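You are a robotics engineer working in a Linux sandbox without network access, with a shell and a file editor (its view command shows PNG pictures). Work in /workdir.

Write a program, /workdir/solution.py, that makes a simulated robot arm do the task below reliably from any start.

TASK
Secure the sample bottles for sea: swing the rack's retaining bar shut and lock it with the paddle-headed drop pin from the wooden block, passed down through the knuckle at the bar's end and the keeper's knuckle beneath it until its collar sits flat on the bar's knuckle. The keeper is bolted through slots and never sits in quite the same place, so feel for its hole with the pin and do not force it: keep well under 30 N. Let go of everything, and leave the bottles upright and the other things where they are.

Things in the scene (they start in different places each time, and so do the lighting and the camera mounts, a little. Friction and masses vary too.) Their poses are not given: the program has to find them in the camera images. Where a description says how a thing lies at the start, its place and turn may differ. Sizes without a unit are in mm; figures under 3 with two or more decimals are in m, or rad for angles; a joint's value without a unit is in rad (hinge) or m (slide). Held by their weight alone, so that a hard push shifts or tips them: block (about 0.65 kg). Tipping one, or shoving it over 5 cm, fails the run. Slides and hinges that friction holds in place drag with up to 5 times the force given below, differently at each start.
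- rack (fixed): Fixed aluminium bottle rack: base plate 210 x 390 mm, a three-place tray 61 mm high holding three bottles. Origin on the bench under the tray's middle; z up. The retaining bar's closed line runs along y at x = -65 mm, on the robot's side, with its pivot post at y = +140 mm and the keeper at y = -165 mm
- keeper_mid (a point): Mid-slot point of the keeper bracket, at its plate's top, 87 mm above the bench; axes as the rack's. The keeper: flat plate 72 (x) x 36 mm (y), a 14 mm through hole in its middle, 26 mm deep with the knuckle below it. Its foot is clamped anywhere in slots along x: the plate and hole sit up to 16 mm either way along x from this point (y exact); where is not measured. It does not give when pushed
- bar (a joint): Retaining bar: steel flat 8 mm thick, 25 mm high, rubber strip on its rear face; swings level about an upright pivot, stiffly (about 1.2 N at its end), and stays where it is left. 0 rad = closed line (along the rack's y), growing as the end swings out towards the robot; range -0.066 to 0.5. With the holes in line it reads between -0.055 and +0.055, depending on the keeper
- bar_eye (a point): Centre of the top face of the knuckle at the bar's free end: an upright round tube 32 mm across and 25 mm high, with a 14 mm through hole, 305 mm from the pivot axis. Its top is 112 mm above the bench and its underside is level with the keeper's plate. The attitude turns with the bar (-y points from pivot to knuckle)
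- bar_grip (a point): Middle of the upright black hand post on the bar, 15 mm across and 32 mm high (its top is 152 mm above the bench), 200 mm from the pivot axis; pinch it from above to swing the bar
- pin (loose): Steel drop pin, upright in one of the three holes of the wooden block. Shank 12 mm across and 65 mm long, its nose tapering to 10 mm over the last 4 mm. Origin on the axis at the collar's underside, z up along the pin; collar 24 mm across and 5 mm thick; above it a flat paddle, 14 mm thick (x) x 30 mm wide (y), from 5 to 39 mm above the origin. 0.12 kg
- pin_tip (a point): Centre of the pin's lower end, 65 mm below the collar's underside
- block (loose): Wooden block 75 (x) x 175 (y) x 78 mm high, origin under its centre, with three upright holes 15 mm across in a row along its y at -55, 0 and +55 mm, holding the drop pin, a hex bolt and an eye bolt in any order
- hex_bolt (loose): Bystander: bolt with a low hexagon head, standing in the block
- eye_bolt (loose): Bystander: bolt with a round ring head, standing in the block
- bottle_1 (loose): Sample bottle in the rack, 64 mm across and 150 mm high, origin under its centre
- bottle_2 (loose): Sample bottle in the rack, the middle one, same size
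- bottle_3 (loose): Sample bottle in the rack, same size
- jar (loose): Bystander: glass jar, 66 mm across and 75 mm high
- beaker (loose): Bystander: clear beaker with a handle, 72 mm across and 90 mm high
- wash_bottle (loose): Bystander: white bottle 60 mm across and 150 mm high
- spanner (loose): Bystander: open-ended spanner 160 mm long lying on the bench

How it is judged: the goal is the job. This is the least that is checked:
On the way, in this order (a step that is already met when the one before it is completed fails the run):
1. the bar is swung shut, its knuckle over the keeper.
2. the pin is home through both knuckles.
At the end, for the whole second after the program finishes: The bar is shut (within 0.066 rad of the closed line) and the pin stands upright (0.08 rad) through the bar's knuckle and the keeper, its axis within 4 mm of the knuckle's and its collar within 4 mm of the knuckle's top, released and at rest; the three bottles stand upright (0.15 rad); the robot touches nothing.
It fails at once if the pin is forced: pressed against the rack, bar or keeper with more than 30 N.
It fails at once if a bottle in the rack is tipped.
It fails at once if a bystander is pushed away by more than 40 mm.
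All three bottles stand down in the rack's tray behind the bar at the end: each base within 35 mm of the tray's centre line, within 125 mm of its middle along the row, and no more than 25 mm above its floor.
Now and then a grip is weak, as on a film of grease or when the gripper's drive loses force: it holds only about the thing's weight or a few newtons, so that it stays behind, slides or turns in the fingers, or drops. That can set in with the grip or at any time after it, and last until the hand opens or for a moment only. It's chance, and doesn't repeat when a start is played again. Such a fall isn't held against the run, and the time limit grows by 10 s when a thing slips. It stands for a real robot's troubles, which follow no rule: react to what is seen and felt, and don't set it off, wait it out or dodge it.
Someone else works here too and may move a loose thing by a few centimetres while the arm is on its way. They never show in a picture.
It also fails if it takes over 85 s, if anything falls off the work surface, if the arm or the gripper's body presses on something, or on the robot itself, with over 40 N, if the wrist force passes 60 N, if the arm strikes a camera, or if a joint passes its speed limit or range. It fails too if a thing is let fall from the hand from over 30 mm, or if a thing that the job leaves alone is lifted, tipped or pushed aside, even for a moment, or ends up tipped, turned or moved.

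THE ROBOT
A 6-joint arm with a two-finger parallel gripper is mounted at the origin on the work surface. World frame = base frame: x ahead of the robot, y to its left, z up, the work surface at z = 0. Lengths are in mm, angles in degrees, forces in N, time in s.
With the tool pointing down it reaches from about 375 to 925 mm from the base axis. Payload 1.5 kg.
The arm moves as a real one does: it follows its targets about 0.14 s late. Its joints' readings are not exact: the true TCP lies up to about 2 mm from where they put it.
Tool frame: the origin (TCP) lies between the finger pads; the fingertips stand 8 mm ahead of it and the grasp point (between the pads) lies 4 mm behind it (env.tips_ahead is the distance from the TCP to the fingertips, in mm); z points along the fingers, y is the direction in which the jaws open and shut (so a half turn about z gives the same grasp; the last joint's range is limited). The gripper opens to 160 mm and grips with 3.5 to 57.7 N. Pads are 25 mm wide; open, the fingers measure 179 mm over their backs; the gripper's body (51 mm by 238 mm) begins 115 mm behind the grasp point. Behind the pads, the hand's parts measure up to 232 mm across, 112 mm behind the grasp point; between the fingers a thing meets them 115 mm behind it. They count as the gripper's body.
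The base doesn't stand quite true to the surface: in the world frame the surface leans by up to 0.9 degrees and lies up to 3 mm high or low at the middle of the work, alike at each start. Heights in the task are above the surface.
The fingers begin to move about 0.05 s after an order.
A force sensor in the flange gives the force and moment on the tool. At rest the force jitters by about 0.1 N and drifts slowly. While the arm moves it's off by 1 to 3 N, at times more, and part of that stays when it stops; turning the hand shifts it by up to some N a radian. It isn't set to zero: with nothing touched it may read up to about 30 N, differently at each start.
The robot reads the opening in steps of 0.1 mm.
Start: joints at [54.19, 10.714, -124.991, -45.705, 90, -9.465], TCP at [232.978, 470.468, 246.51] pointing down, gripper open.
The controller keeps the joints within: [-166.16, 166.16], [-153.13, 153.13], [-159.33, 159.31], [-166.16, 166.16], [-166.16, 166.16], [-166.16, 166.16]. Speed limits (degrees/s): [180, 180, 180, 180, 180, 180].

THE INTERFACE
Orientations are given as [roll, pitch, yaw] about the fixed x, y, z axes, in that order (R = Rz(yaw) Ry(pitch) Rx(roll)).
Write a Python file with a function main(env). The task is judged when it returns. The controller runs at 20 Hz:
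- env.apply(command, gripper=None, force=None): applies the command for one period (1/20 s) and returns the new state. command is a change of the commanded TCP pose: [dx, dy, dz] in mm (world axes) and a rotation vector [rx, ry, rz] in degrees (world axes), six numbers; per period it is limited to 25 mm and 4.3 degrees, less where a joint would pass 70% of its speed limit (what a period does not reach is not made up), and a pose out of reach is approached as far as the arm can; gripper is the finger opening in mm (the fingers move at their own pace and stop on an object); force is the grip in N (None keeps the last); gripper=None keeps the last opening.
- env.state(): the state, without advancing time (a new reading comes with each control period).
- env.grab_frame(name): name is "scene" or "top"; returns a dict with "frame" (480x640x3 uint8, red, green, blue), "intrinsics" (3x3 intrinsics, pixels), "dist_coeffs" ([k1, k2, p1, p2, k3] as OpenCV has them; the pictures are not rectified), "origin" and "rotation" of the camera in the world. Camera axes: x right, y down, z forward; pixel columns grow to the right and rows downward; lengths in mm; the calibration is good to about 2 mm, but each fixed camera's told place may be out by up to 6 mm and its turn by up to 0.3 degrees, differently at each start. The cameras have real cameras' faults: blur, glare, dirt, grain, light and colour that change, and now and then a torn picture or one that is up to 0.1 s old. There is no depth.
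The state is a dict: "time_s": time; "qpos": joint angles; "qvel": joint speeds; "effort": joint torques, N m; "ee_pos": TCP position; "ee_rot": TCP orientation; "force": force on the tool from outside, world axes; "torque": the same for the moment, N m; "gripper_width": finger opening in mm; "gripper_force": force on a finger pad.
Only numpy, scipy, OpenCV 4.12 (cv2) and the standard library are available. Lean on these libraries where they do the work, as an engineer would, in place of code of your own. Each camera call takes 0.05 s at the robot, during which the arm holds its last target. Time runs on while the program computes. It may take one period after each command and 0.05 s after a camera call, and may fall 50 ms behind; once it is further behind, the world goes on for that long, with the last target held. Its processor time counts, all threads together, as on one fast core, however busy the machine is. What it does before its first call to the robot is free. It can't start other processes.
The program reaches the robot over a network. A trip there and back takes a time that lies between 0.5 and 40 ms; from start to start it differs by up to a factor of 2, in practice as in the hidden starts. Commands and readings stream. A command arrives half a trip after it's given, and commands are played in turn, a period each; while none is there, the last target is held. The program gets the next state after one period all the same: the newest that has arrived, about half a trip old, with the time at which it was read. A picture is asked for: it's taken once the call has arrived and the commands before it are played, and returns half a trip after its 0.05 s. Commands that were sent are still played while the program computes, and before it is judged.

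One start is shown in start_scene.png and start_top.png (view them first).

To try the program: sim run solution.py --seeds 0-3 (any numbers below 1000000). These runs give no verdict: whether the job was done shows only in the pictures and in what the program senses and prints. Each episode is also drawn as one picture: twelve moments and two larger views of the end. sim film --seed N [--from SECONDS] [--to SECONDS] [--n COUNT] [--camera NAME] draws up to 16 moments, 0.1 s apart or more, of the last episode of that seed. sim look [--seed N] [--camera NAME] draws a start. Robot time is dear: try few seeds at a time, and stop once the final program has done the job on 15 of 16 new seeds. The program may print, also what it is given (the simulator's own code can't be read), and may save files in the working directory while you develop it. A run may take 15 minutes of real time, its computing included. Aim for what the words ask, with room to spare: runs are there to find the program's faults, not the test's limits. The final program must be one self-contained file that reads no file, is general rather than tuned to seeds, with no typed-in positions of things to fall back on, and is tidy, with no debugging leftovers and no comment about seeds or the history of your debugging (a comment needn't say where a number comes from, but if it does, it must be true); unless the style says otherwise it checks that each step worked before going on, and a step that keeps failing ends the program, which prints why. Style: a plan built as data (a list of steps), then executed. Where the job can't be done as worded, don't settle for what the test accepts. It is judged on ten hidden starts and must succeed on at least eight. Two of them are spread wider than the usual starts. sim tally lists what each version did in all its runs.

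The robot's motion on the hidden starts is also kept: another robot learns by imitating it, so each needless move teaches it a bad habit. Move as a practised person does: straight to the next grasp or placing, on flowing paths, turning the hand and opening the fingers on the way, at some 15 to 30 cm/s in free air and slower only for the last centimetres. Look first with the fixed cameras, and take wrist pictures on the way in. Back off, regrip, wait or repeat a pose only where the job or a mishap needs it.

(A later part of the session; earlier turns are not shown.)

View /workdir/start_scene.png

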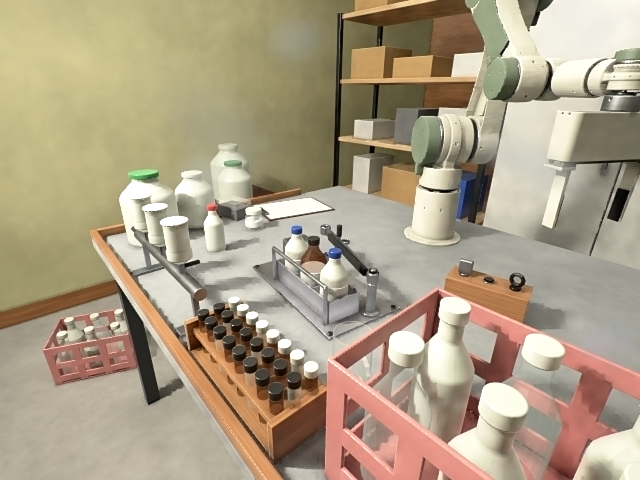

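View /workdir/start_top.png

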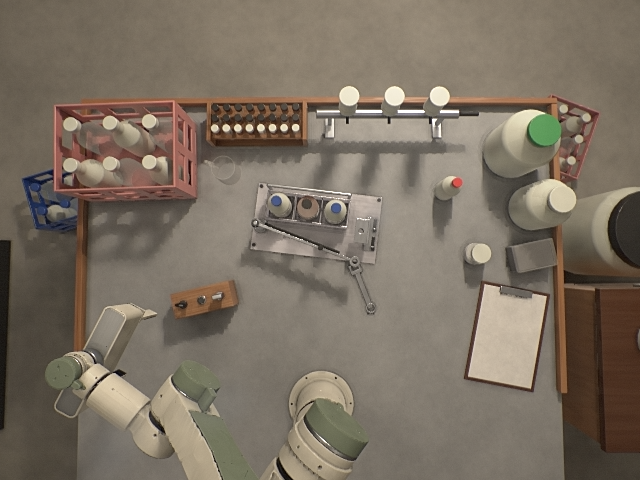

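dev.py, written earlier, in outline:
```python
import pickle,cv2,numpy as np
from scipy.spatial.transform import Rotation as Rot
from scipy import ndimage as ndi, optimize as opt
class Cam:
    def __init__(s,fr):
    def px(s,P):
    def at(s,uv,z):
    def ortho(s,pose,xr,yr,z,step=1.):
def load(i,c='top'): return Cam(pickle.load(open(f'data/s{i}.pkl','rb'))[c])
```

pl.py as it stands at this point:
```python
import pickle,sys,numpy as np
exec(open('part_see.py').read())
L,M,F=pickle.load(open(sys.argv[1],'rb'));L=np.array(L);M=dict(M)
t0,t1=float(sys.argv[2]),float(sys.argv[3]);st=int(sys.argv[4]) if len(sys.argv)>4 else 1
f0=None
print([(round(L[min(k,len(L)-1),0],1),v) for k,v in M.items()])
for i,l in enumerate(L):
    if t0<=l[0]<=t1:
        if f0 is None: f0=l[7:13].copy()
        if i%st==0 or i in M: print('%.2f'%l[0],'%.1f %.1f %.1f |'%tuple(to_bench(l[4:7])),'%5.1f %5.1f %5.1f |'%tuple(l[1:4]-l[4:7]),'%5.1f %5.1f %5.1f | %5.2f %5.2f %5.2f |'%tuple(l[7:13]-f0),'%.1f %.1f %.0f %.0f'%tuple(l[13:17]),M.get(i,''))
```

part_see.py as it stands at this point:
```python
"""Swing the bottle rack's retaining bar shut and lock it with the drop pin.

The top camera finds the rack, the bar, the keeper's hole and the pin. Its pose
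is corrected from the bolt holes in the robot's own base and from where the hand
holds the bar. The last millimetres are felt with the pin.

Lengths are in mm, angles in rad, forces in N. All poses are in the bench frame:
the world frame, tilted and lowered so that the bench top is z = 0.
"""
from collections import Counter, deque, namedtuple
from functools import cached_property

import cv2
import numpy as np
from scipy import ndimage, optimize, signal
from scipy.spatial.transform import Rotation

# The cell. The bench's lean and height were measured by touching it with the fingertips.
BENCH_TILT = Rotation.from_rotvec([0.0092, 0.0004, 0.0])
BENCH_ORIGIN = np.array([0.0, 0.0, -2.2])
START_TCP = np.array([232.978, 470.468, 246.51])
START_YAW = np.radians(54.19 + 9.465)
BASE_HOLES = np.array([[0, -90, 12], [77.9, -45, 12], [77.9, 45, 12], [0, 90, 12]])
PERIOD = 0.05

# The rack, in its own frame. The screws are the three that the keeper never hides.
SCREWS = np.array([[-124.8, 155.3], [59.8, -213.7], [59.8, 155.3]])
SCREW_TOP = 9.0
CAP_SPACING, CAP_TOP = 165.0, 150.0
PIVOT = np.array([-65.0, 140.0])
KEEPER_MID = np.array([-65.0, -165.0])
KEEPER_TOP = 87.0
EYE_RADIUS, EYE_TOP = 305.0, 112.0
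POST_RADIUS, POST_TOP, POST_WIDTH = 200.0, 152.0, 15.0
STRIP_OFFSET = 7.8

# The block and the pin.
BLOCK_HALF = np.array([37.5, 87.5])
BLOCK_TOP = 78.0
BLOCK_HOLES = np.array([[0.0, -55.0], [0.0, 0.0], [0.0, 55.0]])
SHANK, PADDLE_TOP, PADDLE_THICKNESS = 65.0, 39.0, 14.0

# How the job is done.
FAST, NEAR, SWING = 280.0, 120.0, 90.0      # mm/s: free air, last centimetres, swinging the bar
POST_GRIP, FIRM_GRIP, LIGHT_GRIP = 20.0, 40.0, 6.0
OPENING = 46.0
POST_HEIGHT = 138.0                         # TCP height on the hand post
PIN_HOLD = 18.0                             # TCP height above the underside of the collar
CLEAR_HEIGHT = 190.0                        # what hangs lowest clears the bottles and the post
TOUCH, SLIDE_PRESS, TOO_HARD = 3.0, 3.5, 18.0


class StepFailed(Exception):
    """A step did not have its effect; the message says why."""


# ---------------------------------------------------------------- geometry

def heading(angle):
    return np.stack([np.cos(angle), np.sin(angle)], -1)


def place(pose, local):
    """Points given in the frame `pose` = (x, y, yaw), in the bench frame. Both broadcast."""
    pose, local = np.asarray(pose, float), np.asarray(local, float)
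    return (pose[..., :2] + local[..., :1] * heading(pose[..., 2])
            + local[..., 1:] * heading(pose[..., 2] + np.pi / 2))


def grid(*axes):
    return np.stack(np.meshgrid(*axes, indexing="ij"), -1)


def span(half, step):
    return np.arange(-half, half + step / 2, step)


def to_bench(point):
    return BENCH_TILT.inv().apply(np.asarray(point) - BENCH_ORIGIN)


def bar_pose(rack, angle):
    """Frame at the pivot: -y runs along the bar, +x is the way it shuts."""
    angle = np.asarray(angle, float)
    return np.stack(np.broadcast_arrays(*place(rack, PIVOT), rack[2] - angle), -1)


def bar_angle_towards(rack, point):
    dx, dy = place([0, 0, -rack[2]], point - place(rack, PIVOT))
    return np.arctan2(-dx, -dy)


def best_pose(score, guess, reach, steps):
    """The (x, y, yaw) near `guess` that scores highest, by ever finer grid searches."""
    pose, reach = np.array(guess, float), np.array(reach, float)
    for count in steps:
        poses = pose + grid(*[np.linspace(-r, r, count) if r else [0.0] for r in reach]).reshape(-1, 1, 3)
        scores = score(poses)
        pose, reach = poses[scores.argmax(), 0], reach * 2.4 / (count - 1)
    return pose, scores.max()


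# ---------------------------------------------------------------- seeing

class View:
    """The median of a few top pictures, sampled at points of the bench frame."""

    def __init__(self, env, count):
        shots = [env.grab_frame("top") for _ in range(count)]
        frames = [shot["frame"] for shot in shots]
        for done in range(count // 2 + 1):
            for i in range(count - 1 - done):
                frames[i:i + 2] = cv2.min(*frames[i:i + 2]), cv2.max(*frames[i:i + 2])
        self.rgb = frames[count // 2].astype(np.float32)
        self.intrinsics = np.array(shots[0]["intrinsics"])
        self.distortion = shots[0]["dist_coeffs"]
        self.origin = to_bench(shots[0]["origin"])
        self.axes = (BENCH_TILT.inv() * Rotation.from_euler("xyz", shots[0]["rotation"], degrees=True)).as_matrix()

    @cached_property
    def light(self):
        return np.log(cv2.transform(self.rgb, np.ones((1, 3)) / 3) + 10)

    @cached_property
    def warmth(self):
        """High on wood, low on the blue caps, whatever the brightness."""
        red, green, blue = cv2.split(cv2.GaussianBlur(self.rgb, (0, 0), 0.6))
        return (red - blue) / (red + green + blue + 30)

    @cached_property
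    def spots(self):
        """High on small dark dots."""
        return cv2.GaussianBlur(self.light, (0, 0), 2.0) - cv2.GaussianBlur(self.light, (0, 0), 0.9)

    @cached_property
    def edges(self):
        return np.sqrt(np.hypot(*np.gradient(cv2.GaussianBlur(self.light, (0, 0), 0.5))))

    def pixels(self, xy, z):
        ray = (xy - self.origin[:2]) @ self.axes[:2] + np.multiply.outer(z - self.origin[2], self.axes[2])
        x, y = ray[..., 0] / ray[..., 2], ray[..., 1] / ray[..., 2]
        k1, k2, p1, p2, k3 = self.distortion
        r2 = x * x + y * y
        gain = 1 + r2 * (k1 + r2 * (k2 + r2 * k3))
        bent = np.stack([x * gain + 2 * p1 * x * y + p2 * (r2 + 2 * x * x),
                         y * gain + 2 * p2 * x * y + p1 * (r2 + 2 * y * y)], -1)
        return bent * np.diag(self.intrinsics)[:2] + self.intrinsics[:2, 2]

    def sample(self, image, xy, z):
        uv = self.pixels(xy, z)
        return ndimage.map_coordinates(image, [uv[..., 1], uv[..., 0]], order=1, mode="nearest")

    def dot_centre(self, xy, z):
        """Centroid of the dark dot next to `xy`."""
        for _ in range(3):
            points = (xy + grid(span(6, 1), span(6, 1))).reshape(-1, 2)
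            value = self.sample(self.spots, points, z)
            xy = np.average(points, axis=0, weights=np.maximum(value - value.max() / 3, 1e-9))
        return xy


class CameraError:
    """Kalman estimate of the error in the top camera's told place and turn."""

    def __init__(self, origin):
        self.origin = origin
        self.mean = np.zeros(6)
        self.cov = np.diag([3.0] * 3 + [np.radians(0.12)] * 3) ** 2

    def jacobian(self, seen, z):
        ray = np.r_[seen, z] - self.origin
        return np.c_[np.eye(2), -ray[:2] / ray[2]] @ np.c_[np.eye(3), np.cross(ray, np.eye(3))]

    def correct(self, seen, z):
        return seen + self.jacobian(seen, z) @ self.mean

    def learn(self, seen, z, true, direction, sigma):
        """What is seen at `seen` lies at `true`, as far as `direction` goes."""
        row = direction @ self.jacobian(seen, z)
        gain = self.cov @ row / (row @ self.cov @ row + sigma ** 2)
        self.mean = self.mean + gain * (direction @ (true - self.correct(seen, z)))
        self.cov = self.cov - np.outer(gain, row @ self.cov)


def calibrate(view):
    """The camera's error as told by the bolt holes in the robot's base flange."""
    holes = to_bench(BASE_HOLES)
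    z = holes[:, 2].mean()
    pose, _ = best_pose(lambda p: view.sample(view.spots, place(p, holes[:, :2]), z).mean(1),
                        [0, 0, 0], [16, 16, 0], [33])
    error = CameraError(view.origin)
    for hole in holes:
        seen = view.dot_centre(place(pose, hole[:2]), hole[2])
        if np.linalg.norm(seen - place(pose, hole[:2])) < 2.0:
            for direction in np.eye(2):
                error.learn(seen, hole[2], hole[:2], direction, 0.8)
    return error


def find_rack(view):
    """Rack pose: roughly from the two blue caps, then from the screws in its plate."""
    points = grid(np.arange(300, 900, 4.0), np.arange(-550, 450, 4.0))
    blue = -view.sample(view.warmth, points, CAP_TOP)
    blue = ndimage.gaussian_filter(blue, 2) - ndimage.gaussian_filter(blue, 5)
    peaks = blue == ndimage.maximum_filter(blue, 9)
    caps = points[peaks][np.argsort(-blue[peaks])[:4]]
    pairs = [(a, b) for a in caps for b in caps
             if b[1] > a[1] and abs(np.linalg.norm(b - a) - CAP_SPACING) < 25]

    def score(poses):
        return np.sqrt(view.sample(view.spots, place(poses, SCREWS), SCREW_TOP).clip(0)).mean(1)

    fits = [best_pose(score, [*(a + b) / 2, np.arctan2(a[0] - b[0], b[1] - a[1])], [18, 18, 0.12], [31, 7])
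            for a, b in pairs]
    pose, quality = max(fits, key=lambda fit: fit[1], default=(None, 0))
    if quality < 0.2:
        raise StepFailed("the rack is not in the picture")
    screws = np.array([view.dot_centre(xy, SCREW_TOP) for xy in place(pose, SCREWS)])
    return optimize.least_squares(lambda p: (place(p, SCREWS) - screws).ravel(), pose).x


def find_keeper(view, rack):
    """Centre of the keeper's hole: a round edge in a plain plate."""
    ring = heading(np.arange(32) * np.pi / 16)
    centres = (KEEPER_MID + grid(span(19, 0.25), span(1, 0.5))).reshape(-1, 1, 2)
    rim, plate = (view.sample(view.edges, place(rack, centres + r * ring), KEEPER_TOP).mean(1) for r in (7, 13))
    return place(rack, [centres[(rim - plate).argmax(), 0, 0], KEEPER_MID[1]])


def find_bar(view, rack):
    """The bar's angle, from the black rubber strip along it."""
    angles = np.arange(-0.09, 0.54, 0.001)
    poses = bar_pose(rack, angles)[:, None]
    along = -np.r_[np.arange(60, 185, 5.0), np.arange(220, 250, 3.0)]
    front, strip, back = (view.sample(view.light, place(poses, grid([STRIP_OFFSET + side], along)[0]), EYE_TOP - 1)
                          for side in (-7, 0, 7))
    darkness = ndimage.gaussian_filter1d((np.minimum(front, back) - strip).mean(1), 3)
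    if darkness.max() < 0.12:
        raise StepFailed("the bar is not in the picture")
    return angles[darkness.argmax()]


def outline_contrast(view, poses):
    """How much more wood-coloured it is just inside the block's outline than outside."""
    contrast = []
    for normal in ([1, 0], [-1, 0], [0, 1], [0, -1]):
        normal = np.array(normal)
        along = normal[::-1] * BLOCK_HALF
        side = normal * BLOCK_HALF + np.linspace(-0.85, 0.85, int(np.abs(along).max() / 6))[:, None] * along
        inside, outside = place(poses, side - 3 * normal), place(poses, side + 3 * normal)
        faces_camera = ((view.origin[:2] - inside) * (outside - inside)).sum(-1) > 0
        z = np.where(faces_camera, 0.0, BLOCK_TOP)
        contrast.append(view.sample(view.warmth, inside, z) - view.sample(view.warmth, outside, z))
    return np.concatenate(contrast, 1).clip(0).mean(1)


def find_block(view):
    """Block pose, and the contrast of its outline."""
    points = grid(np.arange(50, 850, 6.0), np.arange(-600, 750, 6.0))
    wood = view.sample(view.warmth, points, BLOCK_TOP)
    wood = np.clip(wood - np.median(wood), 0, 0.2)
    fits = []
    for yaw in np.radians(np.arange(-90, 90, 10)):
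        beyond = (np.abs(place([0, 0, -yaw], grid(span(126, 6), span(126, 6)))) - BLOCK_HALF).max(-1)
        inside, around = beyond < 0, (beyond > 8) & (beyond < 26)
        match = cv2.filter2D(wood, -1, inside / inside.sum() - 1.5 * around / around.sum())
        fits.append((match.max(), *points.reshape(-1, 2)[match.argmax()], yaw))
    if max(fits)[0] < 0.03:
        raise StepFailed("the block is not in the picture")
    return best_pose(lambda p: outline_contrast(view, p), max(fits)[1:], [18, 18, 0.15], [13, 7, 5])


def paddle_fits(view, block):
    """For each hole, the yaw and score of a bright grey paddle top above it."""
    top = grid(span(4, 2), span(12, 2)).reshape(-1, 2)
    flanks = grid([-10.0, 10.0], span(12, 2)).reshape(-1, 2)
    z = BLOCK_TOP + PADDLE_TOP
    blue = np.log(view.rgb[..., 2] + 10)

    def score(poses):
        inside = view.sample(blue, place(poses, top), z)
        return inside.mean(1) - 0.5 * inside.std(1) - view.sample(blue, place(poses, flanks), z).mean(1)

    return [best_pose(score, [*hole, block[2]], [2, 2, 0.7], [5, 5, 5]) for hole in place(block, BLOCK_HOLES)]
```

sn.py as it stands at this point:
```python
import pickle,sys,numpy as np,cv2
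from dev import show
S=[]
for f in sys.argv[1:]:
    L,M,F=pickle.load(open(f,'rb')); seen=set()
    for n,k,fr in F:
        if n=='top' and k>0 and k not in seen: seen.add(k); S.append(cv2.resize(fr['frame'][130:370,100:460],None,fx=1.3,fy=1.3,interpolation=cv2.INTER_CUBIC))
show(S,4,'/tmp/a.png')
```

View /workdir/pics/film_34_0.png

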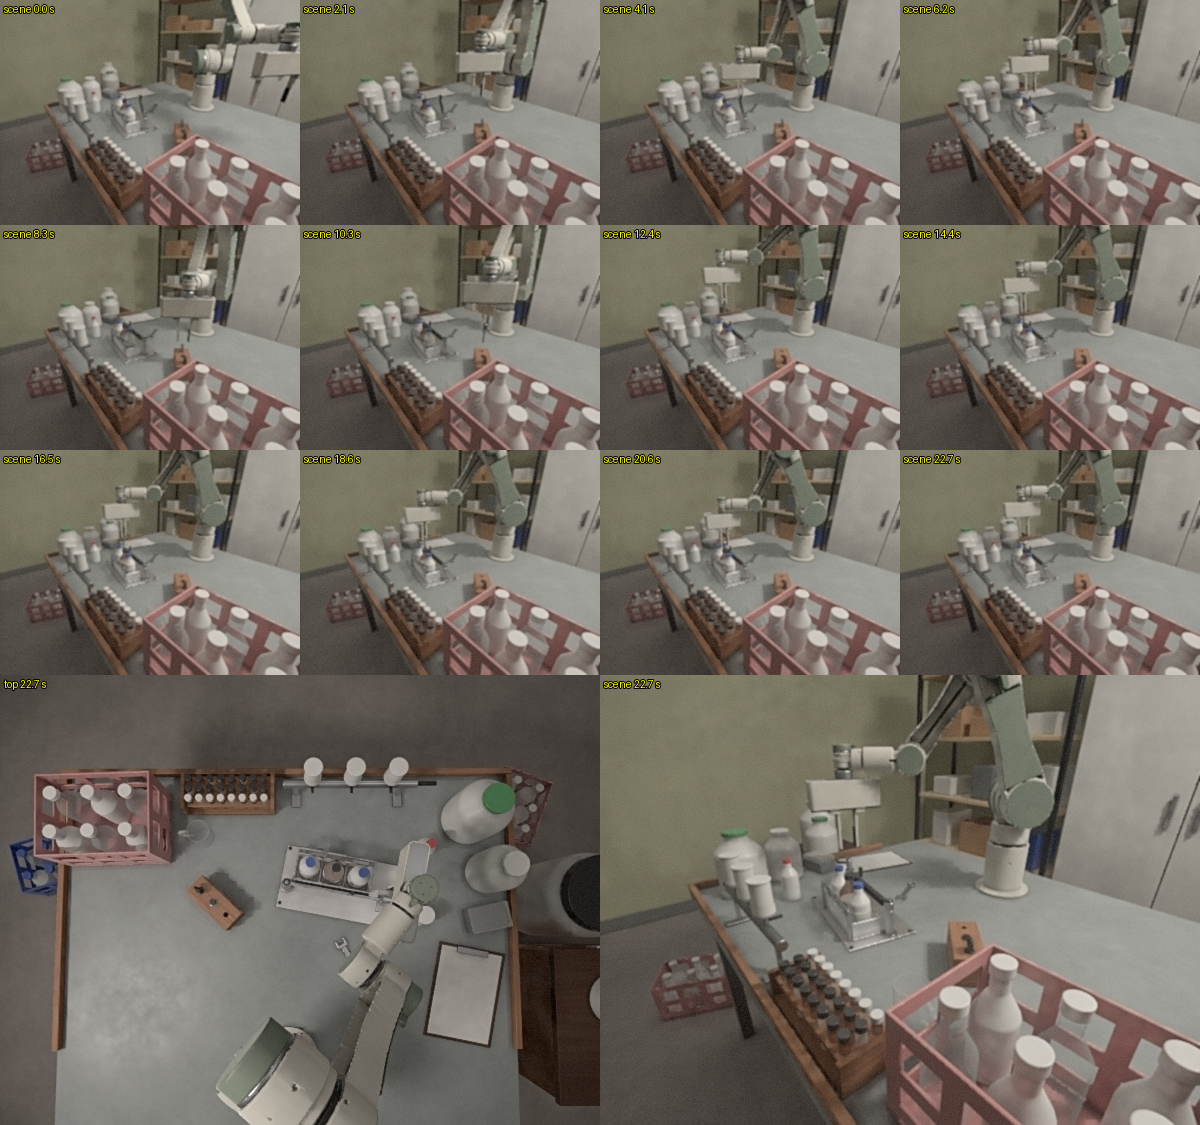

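```bash
cd /workdir; cat > sc.py <<'E'
import pickle,sys,numpy as np,cv2
exec(open('part_see.py').read())
class E:
    def __init__(s,f): s.f=list(f)
    def grab_frame(s,n): return s.f.pop(0)
for f,bo,y in zip('19407510 19407743 19408003 19407359 19434319 19434453'.split(),[-3,.3,-2.4,-1.7,1.9,.6],[3.8,1.3,.2,-.2,.1,1.3]):
    L,M,F=pickle.load(open(f'logs/{f}.pkl','rb')); v=View(E([x[2] for x in F[:3]]),3); r=find_rack(v)
    s=np.array([v.dot_centre(p,9.) for p in place(r,SCREWS)]); b,_=find_block(v)
    print(bo,y,np.linalg.norm(s[1]-s[2]).round(2),np.linalg.norm(s[0]-s[2]).round(2),r.round(2),b.round(2),calibrate(v).mean.round(3))
E
python3 sc.py; python3 pl.py logs/19407510.pkl 3.2 6 1
```

```text
-3 3.8 368.56 184.69 [ 5.9899e+02 -1.4898e+02 -2.0000e-01] [504.2  234.72  -0.76] [-1.998e+00 -1.874e+00  1.299e+00 -1.000e-03  2.000e-03  1.000e-03]
0.3 1.3 367.48 183.87 [ 5.5163e+02 -1.0460e+02  1.8000e-01] [ 5.060e+02  3.858e+02 -1.000e-01] [ 2.004e+00 -5.062e+00  1.474e+00 -3.000e-03 -1.000e-03  0.000e+00]
-2.4 0.2 370.15 185.18 [ 6.6469e+02 -1.6287e+02  4.0000e-02] [5.132e+02 4.128e+02 4.500e-01] [-3.126e+00 -8.200e-01  1.769e+00 -1.000e-03  2.000e-03 -0.000e+00]
-1.7 -0.2 369.89 184.2 [ 5.6183e+02 -4.6650e+01  2.0000e-02] [ 4.3748e+02  4.1100e+02 -2.1000e-01] [-2.340e-01  1.945e+00  6.540e-01  1.000e-03  0.000e+00  0.000e+00]
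1.9 0.1 367.24 183.93 [ 6.0575e+02 -9.5500e+01 -1.7000e-01] [419.72 414.     0.74] [ 1.403e+00 -1.145e+00  9.210e-01 -1.000e-03 -1.000e-03  1.000e-03]
0.6 1.3 368.5 183.99 [ 6.7072e+02 -2.2370e+01 -9.0000e-02] [3.8948e+02 3.3300e+02 1.6000e-01] [ 1.180e-01 -1.607e+00  1.680e+00 -1.000e-03  0.000e+00  1.000e-03]
[(np.float64(0.3), 'grip_post'), (np.float64(4.0), 'swing_bar'), (np.float64(5.6), 'reach_pin'), (np.float64(8.2), 'grip_pin'), (np.float64(9.2), 'carry_pin'), (np.float64(12.8), 'enter_knuckle'), (np.float64(17.9), 'enter_keeper'), (np.float64(19.6), 'seat_pin'), (np.float64(20.5), 'let_go')]
3.24 452.3 -171.3 185.3 |   1.2  -0.9 -18.1 |   0.0   0.0   0.0 |  0.00  0.00  0.00 | 40.0 0.0 40 0 
3.29 452.9 -172.4 179.8 |   0.6   0.2 -18.6 |   0.0   0.3  -0.2 |  0.01 -0.02  0.00 | 40.0 0.0 40 0 
3.34 453.1 -172.7 173.9 |   0.4   0.5 -18.6 |  -0.1  -0.1  -0.5 |  0.03 -0.01 -0.00 | 40.0 0.0 40 0 
3.39 452.9 -172.6 167.8 |   0.5   0.4 -17.9 |  -0.8   0.6   0.0 |  0.04  0.01  0.00 | 40.0 0.0 40 0 
3.44 452.9 -172.6 161.7 |   0.6   0.4 -16.6 |  -0.6   0.8   0.2 |  0.04 -0.00  0.00 | 40.0 0.0 40 0 
3.49 452.8 -172.7 155.8 |   0.7   0.4 -14.2 |  -0.2   1.5  -0.9 |  0.05 -0.00  0.01 | 40.0 0.0 40 0 
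3.54 452.6 -172.6 150.3 |   0.9   0.4 -10.8 |   0.1   0.7  -1.9 |  0.05 -0.01 -0.00 | 40.0 0.0 40 0 
3.59 452.4 -172.5 145.6 |   1.1   0.2  -7.2 |  -0.6   1.2  -1.0 |  0.05 -0.01 -0.00 | 40.0 0.0 40 0 
3.64 452.1 -172.4 141.9 |   1.3   0.1  -3.9 |  -0.8   0.6  -2.1 |  0.04 -0.00  0.00 | 40.0 0.0 40 0 
3.69 452.2 -172.5 139.7 |   1.3   0.1  -1.7 |  -0.5   0.7  -1.1 |  0.05  0.01  0.00 | 40.0 0.0 40 0 
3.74 452.5 -172.7 138.7 |   0.9   0.3  -0.7 |  -0.6   0.7  -1.0 |  0.05 -0.00  0.00 | 40.0 0.0 0 20 
3.79 453.0 -172.9 138.6 |   0.5   0.6  -0.6 |  -0.4   0.8  -0.5 |  0.05  0.01  0.00 | 37.7 0.0 0 20 
3.84 453.4 -173.2 138.8 |   0.1   0.8  -0.8 |  -0.3   0.8  -0.4 |  0.05  0.01  0.00 | 30.4 0.0 0 20 
3.89 453.7 -173.3 139.0 |  -0.2   0.9  -1.0 |  -0.4   0.8  -0.6 |  0.05  0.02  0.01 | 21.2 0.0 0 20 
3.94 453.2 -173.0 138.7 |   0.3   0.6  -0.7 |  -1.7   1.2   0.5 |  0.00  0.13  0.01 | 14.6 21.3 0 20 
3.99 453.3 -173.0 138.7 |   0.2   0.7  -0.7 |  -1.4   1.1   0.1 |  0.04  0.23  0.01 | 14.6 20.0 0 20 
4.04 453.3 -173.0 138.7 |   0.3   0.6  -0.7 |  -2.6   1.3   1.3 |  0.12  0.57  0.01 | 14.6 20.0 0 20 swing_bar
4.09 453.3 -173.1 138.7 |   0.7   0.4  -0.7 |  -3.3   1.4   2.6 |  0.17  0.71  0.02 | 14.6 20.0 0 20 
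4.14 453.4 -173.1 138.7 |   1.7  -0.2  -0.7 |  -3.6   0.8   3.7 |  0.13  0.75  0.03 | 14.6 20.0 0 20 
4.19 453.6 -173.2 138.7 |   3.5  -1.2  -0.7 |  -3.8   0.8   5.3 |  0.12  0.80  0.01 | 14.6 20.0 0 20 
4.24 454.2 -173.6 138.7 |   5.7  -2.5  -0.7 |  -4.1   0.8   5.6 |  0.09  0.86 -0.01 | 14.6 20.0 0 20 
4.29 455.5 -174.3 138.7 |   7.9  -3.6  -0.7 |  -4.5   1.1   5.1 |  0.08  0.88 -0.02 | 14.6 20.0 0 20 
4.34 457.4 -175.5 138.7 |   9.8  -4.5  -0.7 |  -5.1   0.7   4.8 |  0.07  0.93 -0.01 | 14.6 20.0 0 20 
4.39 460.2 -177.0 138.7 |  11.1  -5.0  -0.7 |  -5.4   1.5   5.2 |  0.08  0.92 -0.02 | 14.6 20.0 0 20 
4.44 463.6 -178.8 138.7 |  11.8  -5.1  -0.7 |  -4.6   0.8   5.3 |  0.08  0.91 -0.01 | 14.6 20.0 0 20 
4.49 467.3 -180.7 138.7 |  12.1  -5.0  -0.7 |  -4.5   1.7   5.0 |  0.10  0.89  0.01 | 14.6 20.0 0 20 
4.54 471.3 -182.7 138.7 |  12.3  -4.8  -0.7 |  -4.1   2.0   5.0 |  0.14  0.88  0.01 | 14.6 20.0 0 20 
4.59 475.4 -184.5 138.7 |  12.4  -4.6  -0.7 |  -4.2   1.3   4.9 |  0.18  0.86  0.02 | 14.6 20.0 0 20 
4.64 479.6 -186.3 138.7 |  12.5  -4.3  -0.7 |  -4.0   1.5   5.7 |  0.19  0.85  0.02 | 14.6 20.0 0 20 
4.69 483.8 -188.0 138.7 |  12.5  -4.1  -0.7 |  -5.4   0.6   6.4 |  0.24  0.84  0.02 | 14.6 20.0 0 20 
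4.74 488.0 -189.6 138.7 |  12.6  -3.8  -0.7 |  -4.7   1.0   6.5 |  0.27  0.83  0.02 | 14.6 20.0 0 20 
4.79 492.2 -191.1 138.7 |  12.6  -3.6  -0.7 |  -5.4   1.5   6.0 |  0.29  0.83  0.01 | 14.6 20.0 0 20 
4.84 496.5 -192.5 138.7 |  12.6  -3.3  -0.7 |  -5.2   1.6   6.6 |  0.30  0.83  0.02 | 14.6 20.0 0 20 
4.89 500.9 -193.8 138.7 |  12.2  -3.0  -0.7 |  -4.9   1.7   7.0 |  0.33  0.81  0.02 | 14.6 20.0 0 20 
4.94 505.2 -195.0 138.7 |  11.0  -2.6  -0.7 |  -4.5   2.2   7.4 |  0.34  0.82  0.02 | 14.6 20.0 0 20 
4.99 509.3 -196.1 138.7 |   9.2  -2.0  -0.7 |  -4.2   1.9   6.9 |  0.36  0.79  0.04 | 14.6 20.0 0 20 
5.04 513.1 -197.0 138.7 |   6.7  -1.4  -0.7 |  -5.1   1.6   6.4 |  0.39  0.75  0.03 | 14.6 20.0 0 20 
5.09 516.3 -197.7 138.7 |   4.2  -0.9  -0.7 |  -5.3   2.4   6.0 |  0.43  0.73  0.06 | 14.6 20.0 0 20 
5.14 518.6 -198.1 138.7 |   2.0  -0.5  -0.7 |  -5.9   1.9   5.5 |  0.42  0.72  0.06 | 14.6 20.0 0 20 
5.19 520.1 -198.4 138.7 |   0.6  -0.2  -0.7 |  -5.3   1.6   6.9 |  0.43  0.71  0.06 | 14.6 20.0 0 20 
5.24 520.8 -198.6 138.7 |  -0.2  -0.0  -0.7 |  -5.1   2.0   7.3 |  0.44  0.71  0.06 | 14.6 20.0 0 20 
5.29 521.1 -198.6 138.7 |  -0.5   0.0  -0.7 |  -5.2   2.2   7.3 |  0.43  0.72  0.05 | 14.6 20.0 0 20 
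5.34 521.2 -198.6 138.7 |  -0.6   0.0  -0.7 |  -5.3   2.3   7.3 |  0.44  0.71  0.03 | 14.6 20.0 0 20 
5.39 521.3 -198.6 138.7 |  -0.6   0.0  -0.7 |  -5.4   2.4   7.1 |  0.42  0.71  0.02 | 14.6 20.0 0 20 
5.44 521.3 -198.6 138.7 |  -0.6   0.0  -0.7 |  -5.6   2.4   7.3 |  0.42  0.70  0.02 | 14.6 20.0 46 20 
5.49 521.0 -198.5 138.3 |  -0.4  -0.1  -0.3 |  -2.5   0.6   0.3 |  0.07  0.02  0.00 | 17.0 0.0 46 20 
5.54 520.0 -198.0 137.2 |   0.6  -0.6   0.8 |  -3.1   1.1  -1.2 |  0.08  0.09 -0.01 | 24.3 0.0 46 20 
5.59 519.9 -197.9 137.0 |   0.7  -0.7   1.0 |  -3.2   1.3  -0.8 |  0.08  0.07  0.02 | 33.4 0.0 46 20 
5.64 520.3 -198.1 137.3 |   0.4  -0.5   0.9 |  -2.8   1.1  -0.4 |  0.07  0.05  0.01 | 41.4 0.0 46 20 reach_pin
5.69 520.3 -198.1 137.3 |   0.4  -0.5   2.0 |  -2.8   1.0  -0.5 |  0.07  0.05  0.01 | 44.4 0.0 46 20 
5.74 520.2 -198.0 137.2 |   0.5  -0.6   4.7 |  -2.5   1.0  -0.5 |  0.08  0.06  0.02 | 45.4 0.0 46 20 
5.79 519.9 -197.9 137.3 |   0.7  -0.8   9.1 |  -2.4   0.6  -0.8 |  0.07  0.04  0.01 | 45.8 0.0 46 20 
5.84 519.4 -197.7 138.2 |   1.2  -1.1  14.5 |  -2.3   0.8  -2.0 |  0.07  0.05  0.01 | 45.9 0.0 46 20 
5.89 519.1 -197.5 140.9 |   1.5  -1.2  19.8 |  -2.7   0.4  -1.5 |  0.07  0.05 -0.00 | 46.0 0.0 46 20 
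5.94 519.1 -197.5 145.6 |   1.4  -0.6  23.5 |  -1.9   1.1  -1.9 |  0.06  0.05 -0.00 | 46.0 0.0 46 20 
5.99 519.4 -197.6 152.3 |   0.8   1.6  24.4 |  -1.6   1.9  -1.3 |  0.07  0.05  0.01 | 46.0 0.0 46 20
```

```bash
cd /workdir; python3 - <<'E'
s=open('part_see.py').read()
s=s.replace("SCREWS = np.array([[-124.8, 155.3], [59.8, -213.7], [59.8, 155.3]])","SCREWS = np.array([[-124.4, 154.8], [59.6, -213.2], [59.6, 154.8]])")
a=s.index("    def learn(self"); b=s.index("def calibrate")
s=s[:a]+'''    def update(self, row, miss, sigma):
        gain = self.cov @ row / (row @ self.cov @ row + sigma ** 2)
        self.mean = self.mean + gain * miss
        self.cov = self.cov - np.outer(gain, row @ self.cov)

    def learn_place(self, seen, z, true, direction, sigma):
        """What is seen at `seen` lies at `true`, as far as `direction` goes."""
        self.update(direction @ self.jacobian(seen, z), direction @ (true - self.correct(seen, z)), sigma)

    def learn_length(self, one, other, z, length, sigma):
        """What is seen at `one` and at `other` lies `length` apart."""
        line = self.correct(one, z) - self.correct(other, z)
        row = line / np.linalg.norm(line) @ (self.jacobian(one, z) - self.jacobian(other, z))
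        if abs(length - np.linalg.norm(line)) < 0.01 * length:
            self.update(row, length - np.linalg.norm(line), sigma)


'''+s[b:]
s=s.replace('''def calibrate(view):
    """The camera's error as told by the bolt holes in the robot's base flange."""''','''def calibrate(view, screws):
    """The camera's error, from the bolt holes in the robot's base and the spacing of the rack's screws."""''')
s=s.replace('''                error.learn(seen, hole[2], hole[:2], direction, 0.8)
''','''                error.learn_place(seen, hole[2], hole[:2], direction, 0.8)
    for i in (0, 1):
        error.learn_length(screws[i], screws[2], SCREW_TOP, np.linalg.norm(SCREWS[i] - SCREWS[2]), 0.4)
''')
s=s.replace('''"""Rack pose: roughly from the two blue caps, then from the screws in its plate."""''','''"""Rack pose and its screws as seen: roughly from the two blue caps, then from the screws."""''')
s=s.replace(".ravel(), pose).x\n",".ravel(), pose).x, screws\n")
a=s.index("def outline_contrast"); b=s.index("def find_block")
s=s[:a]+'''def side_contrasts(view, poses):
    """How much more wood-coloured it is just inside the block's outline than outside, along each side.

    The sides come in the order +x, -x, +y, -y.
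    """
    sides = []
    for normal in np.array([[1, 0], [-1, 0], [0, 1], [0, -1]]):
        along = normal[::-1] * BLOCK_HALF
        side = normal * BLOCK_HALF + np.linspace(-0.85, 0.85, int(np.abs(along).max() / 6))[:, None] * along
        inside, outside = place(poses, side - 3 * normal), place(poses, side + 3 * normal)
        faces_camera = ((view.origin[:2] - inside) * (outside - inside)).sum(-1) > 0
        z = np.where(faces_camera, 0.0, BLOCK_TOP)
        sides.append((view.sample(view.warmth, inside, z) - view.sample(view.warmth, outside, z)).clip(0))
    return sides


'''+s[b:]
s=s.replace('''    return best_pose(lambda p: outline_contrast(view, p), max(fits)[1:], [18, 18, 0.15], [13, 7, 5])
''','''    return best_pose(lambda p: np.hstack(side_contrasts(view, p)).mean(1), max(fits)[1:], [18, 18, 0.15], [13, 7, 5])


def follow_block(view, block, contrast):
    """The block's pose now, or None if too little of it shows.

    The hand hides the end that is farther from the camera, so that end is left out.
    """
    near_end = 2 if (view.origin[:2] - block[:2]) @ heading(block[2] + np.pi / 2) > 0 else 3

    def score(poses):
        sides = side_contrasts(view, poses)
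        return np.hstack([sides[0], sides[1], sides[near_end]]).mean(1)

    def shows(pose):
        sides = [side[0] for side in side_contrasts(view, pose[None, None])]
        flank = max(np.sort(side)[-4:].mean() for side in sides[:2])
        return min(flank, np.median(sides[near_end])) > 0.5 * contrast

    if shows(block):
        return block
    moved, _ = best_pose(score, block, [60, 60, 0.4], [21, 9, 7])
    return moved if shows(moved) else None
''')
open('part_see.py','w').write(s)
E
cat > t2.py <<'E'
import pickle,sys,glob,time
exec(open('part_see.py').read())
class E:
    def __init__(s,f): s.f=list(f)
    def grab_frame(s,n): return s.f.pop(0)
rng=np.random.default_rng(0)
for f in sorted(glob.glob('logs/*.pkl')):
    L,M,F=pickle.load(open(f,'rb')); v=View(E([x[2] for x in F[:3]]),3); b,c=find_block(v)
    k=[k for k,n in M if n=='grip_pin'][0]; h=View(E([x[2] for x in F if x[1]==k][:1]),1)
    out=[];t=time.time()
    for j in range(10):
        a=rng.uniform(0,7);d=np.r_[heading(a)*rng.uniform(12,45),rng.uniform(-.2,.2)]*(j>0)
        r=follow_block(h,b+d,c); out.append(None if r is None else round(float(np.linalg.norm(place(r,BLOCK_HOLES)-place(b,BLOCK_HOLES),axis=1).max()),1))
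    sides=[s[0] for s in side_contrasts(h,b[None,None])]
    print(f,out,round((time.time()-t)/9,3),np.round([np.sort(sides[0])[-4:].mean()/c,np.sort(sides[1])[-4:].mean()/c,np.median(sides[3])/c],2))
E
python3 t2.py
python3 - <<'E'
from dev import *
c=load(0);im=cv2.resize(c.im[70:230,30:230],None,fx=5,fy=5,interpolation=cv2.INTER_CUBIC);show([im],1,'/tmp/a.png')
E
```

View /tmp/a.png

```text
logs/19407359.pkl [None, None, None, None, None, None, None, None, None, None] 0.122 [0.96 1.   0.38]
logs/19407510.pkl [0.0, 2.5, 1.9, 2.3, 2.1, 2.1, 2.4, 2.2, 2.3, 2.3] 0.105 [0.99 0.82 1.05]
logs/19407743.pkl [0.0, 0.8, 0.9, 1.2, 0.6, 1.1, 0.8, 13.6, 0.8, 13.5] 0.104 [1.25 1.18 0.68]
logs/19408003.pkl [0.0, 9.8, 9.8, 10.0, 9.8, 10.0, 9.7, 9.9, 10.1, 9.9] 0.107 [0.87 1.23 1.11]
logs/19434319.pkl [0.0, 14.1, 15.1, 14.9, 0.5, 0.5, 14.6, 0.3, 14.6, 14.1] 0.103 [1.44 0.86 0.52]
logs/19434453.pkl [None, None, None, None, None, None, None, None, None, None] 0.116 [1.06 0.72 0.45]
```

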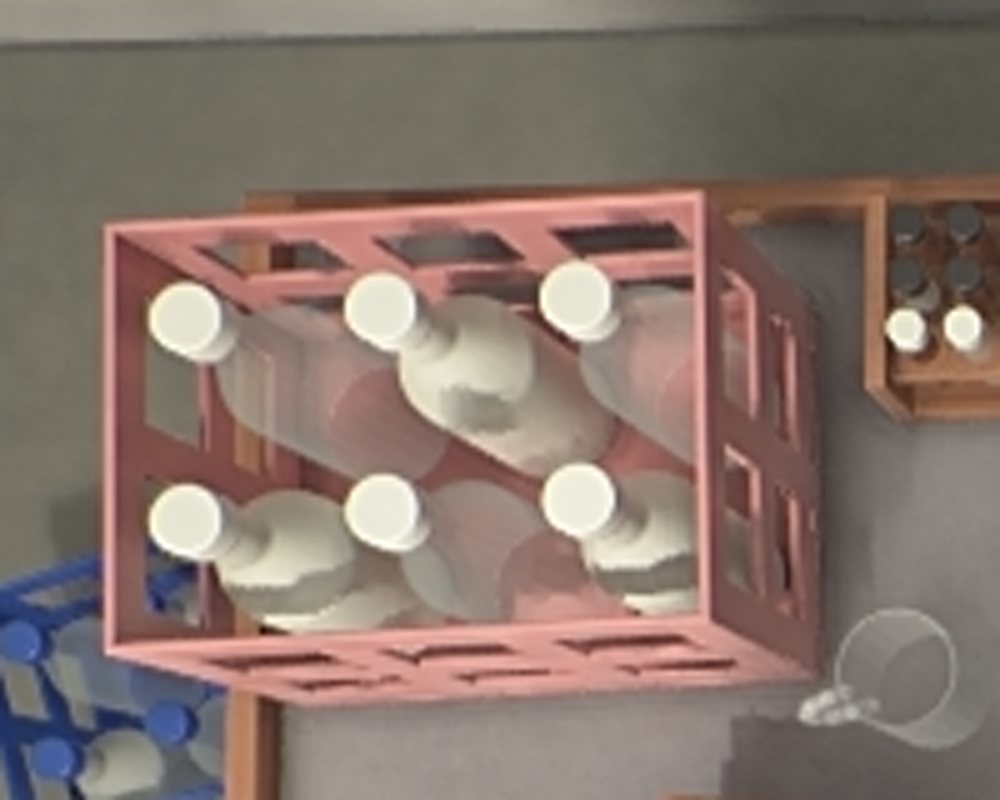

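```bash
cd /workdir; python3 - <<'E'
from dev import *
c=load(0)
print(c.at([30+820/5,70+676/5],0))
for z in (150,180,200,220): print(z,c.at([[30+708/5,70+620/5],[30+105/5,70+650/5]],z))
E
cat > t3.py <<'E'
import pickle,sys,glob,time
from dev import show
exec(open('part_see.py').read())
class E:
    def __init__(s,f): s.f=list(f)
    def grab_frame(s,n): return s.f.pop(0)
S=[]
for f in sorted(glob.glob('logs/*.pkl')):
    L,M,F=pickle.load(open(f,'rb')); v=View(E([x[2] for x in F[:3]]),3); b,c=find_block(v)
    k=[k for k,n in M if n=='grip_pin'][0]; h=View(E([x[2] for x in F if x[1]==k][:1]),1)
    g=place(b,grid(span(70,.7),span(140,.7)))
    S+= [np.dstack([h.sample(h.rgb[...,i],g,78.) for i in range(3)])]+[np.dstack([w.sample(w.warmth,g,78.)*800+30]*3) for w in (v,h)]
show(S,3,'/tmp/a.png')
E
python3 t3.py
```

View /tmp/a.png

```text
[[631.2854767  398.30673984   0.        ]]
150 [[639.90508332 412.83451785 150.        ]
 [631.44904439 758.27091059 150.        ]]
180 [[634.12623346 401.37575389 180.        ]
 [625.88478338 738.04600953 180.        ]]
200 [[630.27366689 393.73657791 200.        ]
 [622.17527604 724.56274216 200.        ]]
220 [[626.42110032 386.09740194 220.        ]
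 [618.4657687  711.07947478 220.        ]]
```

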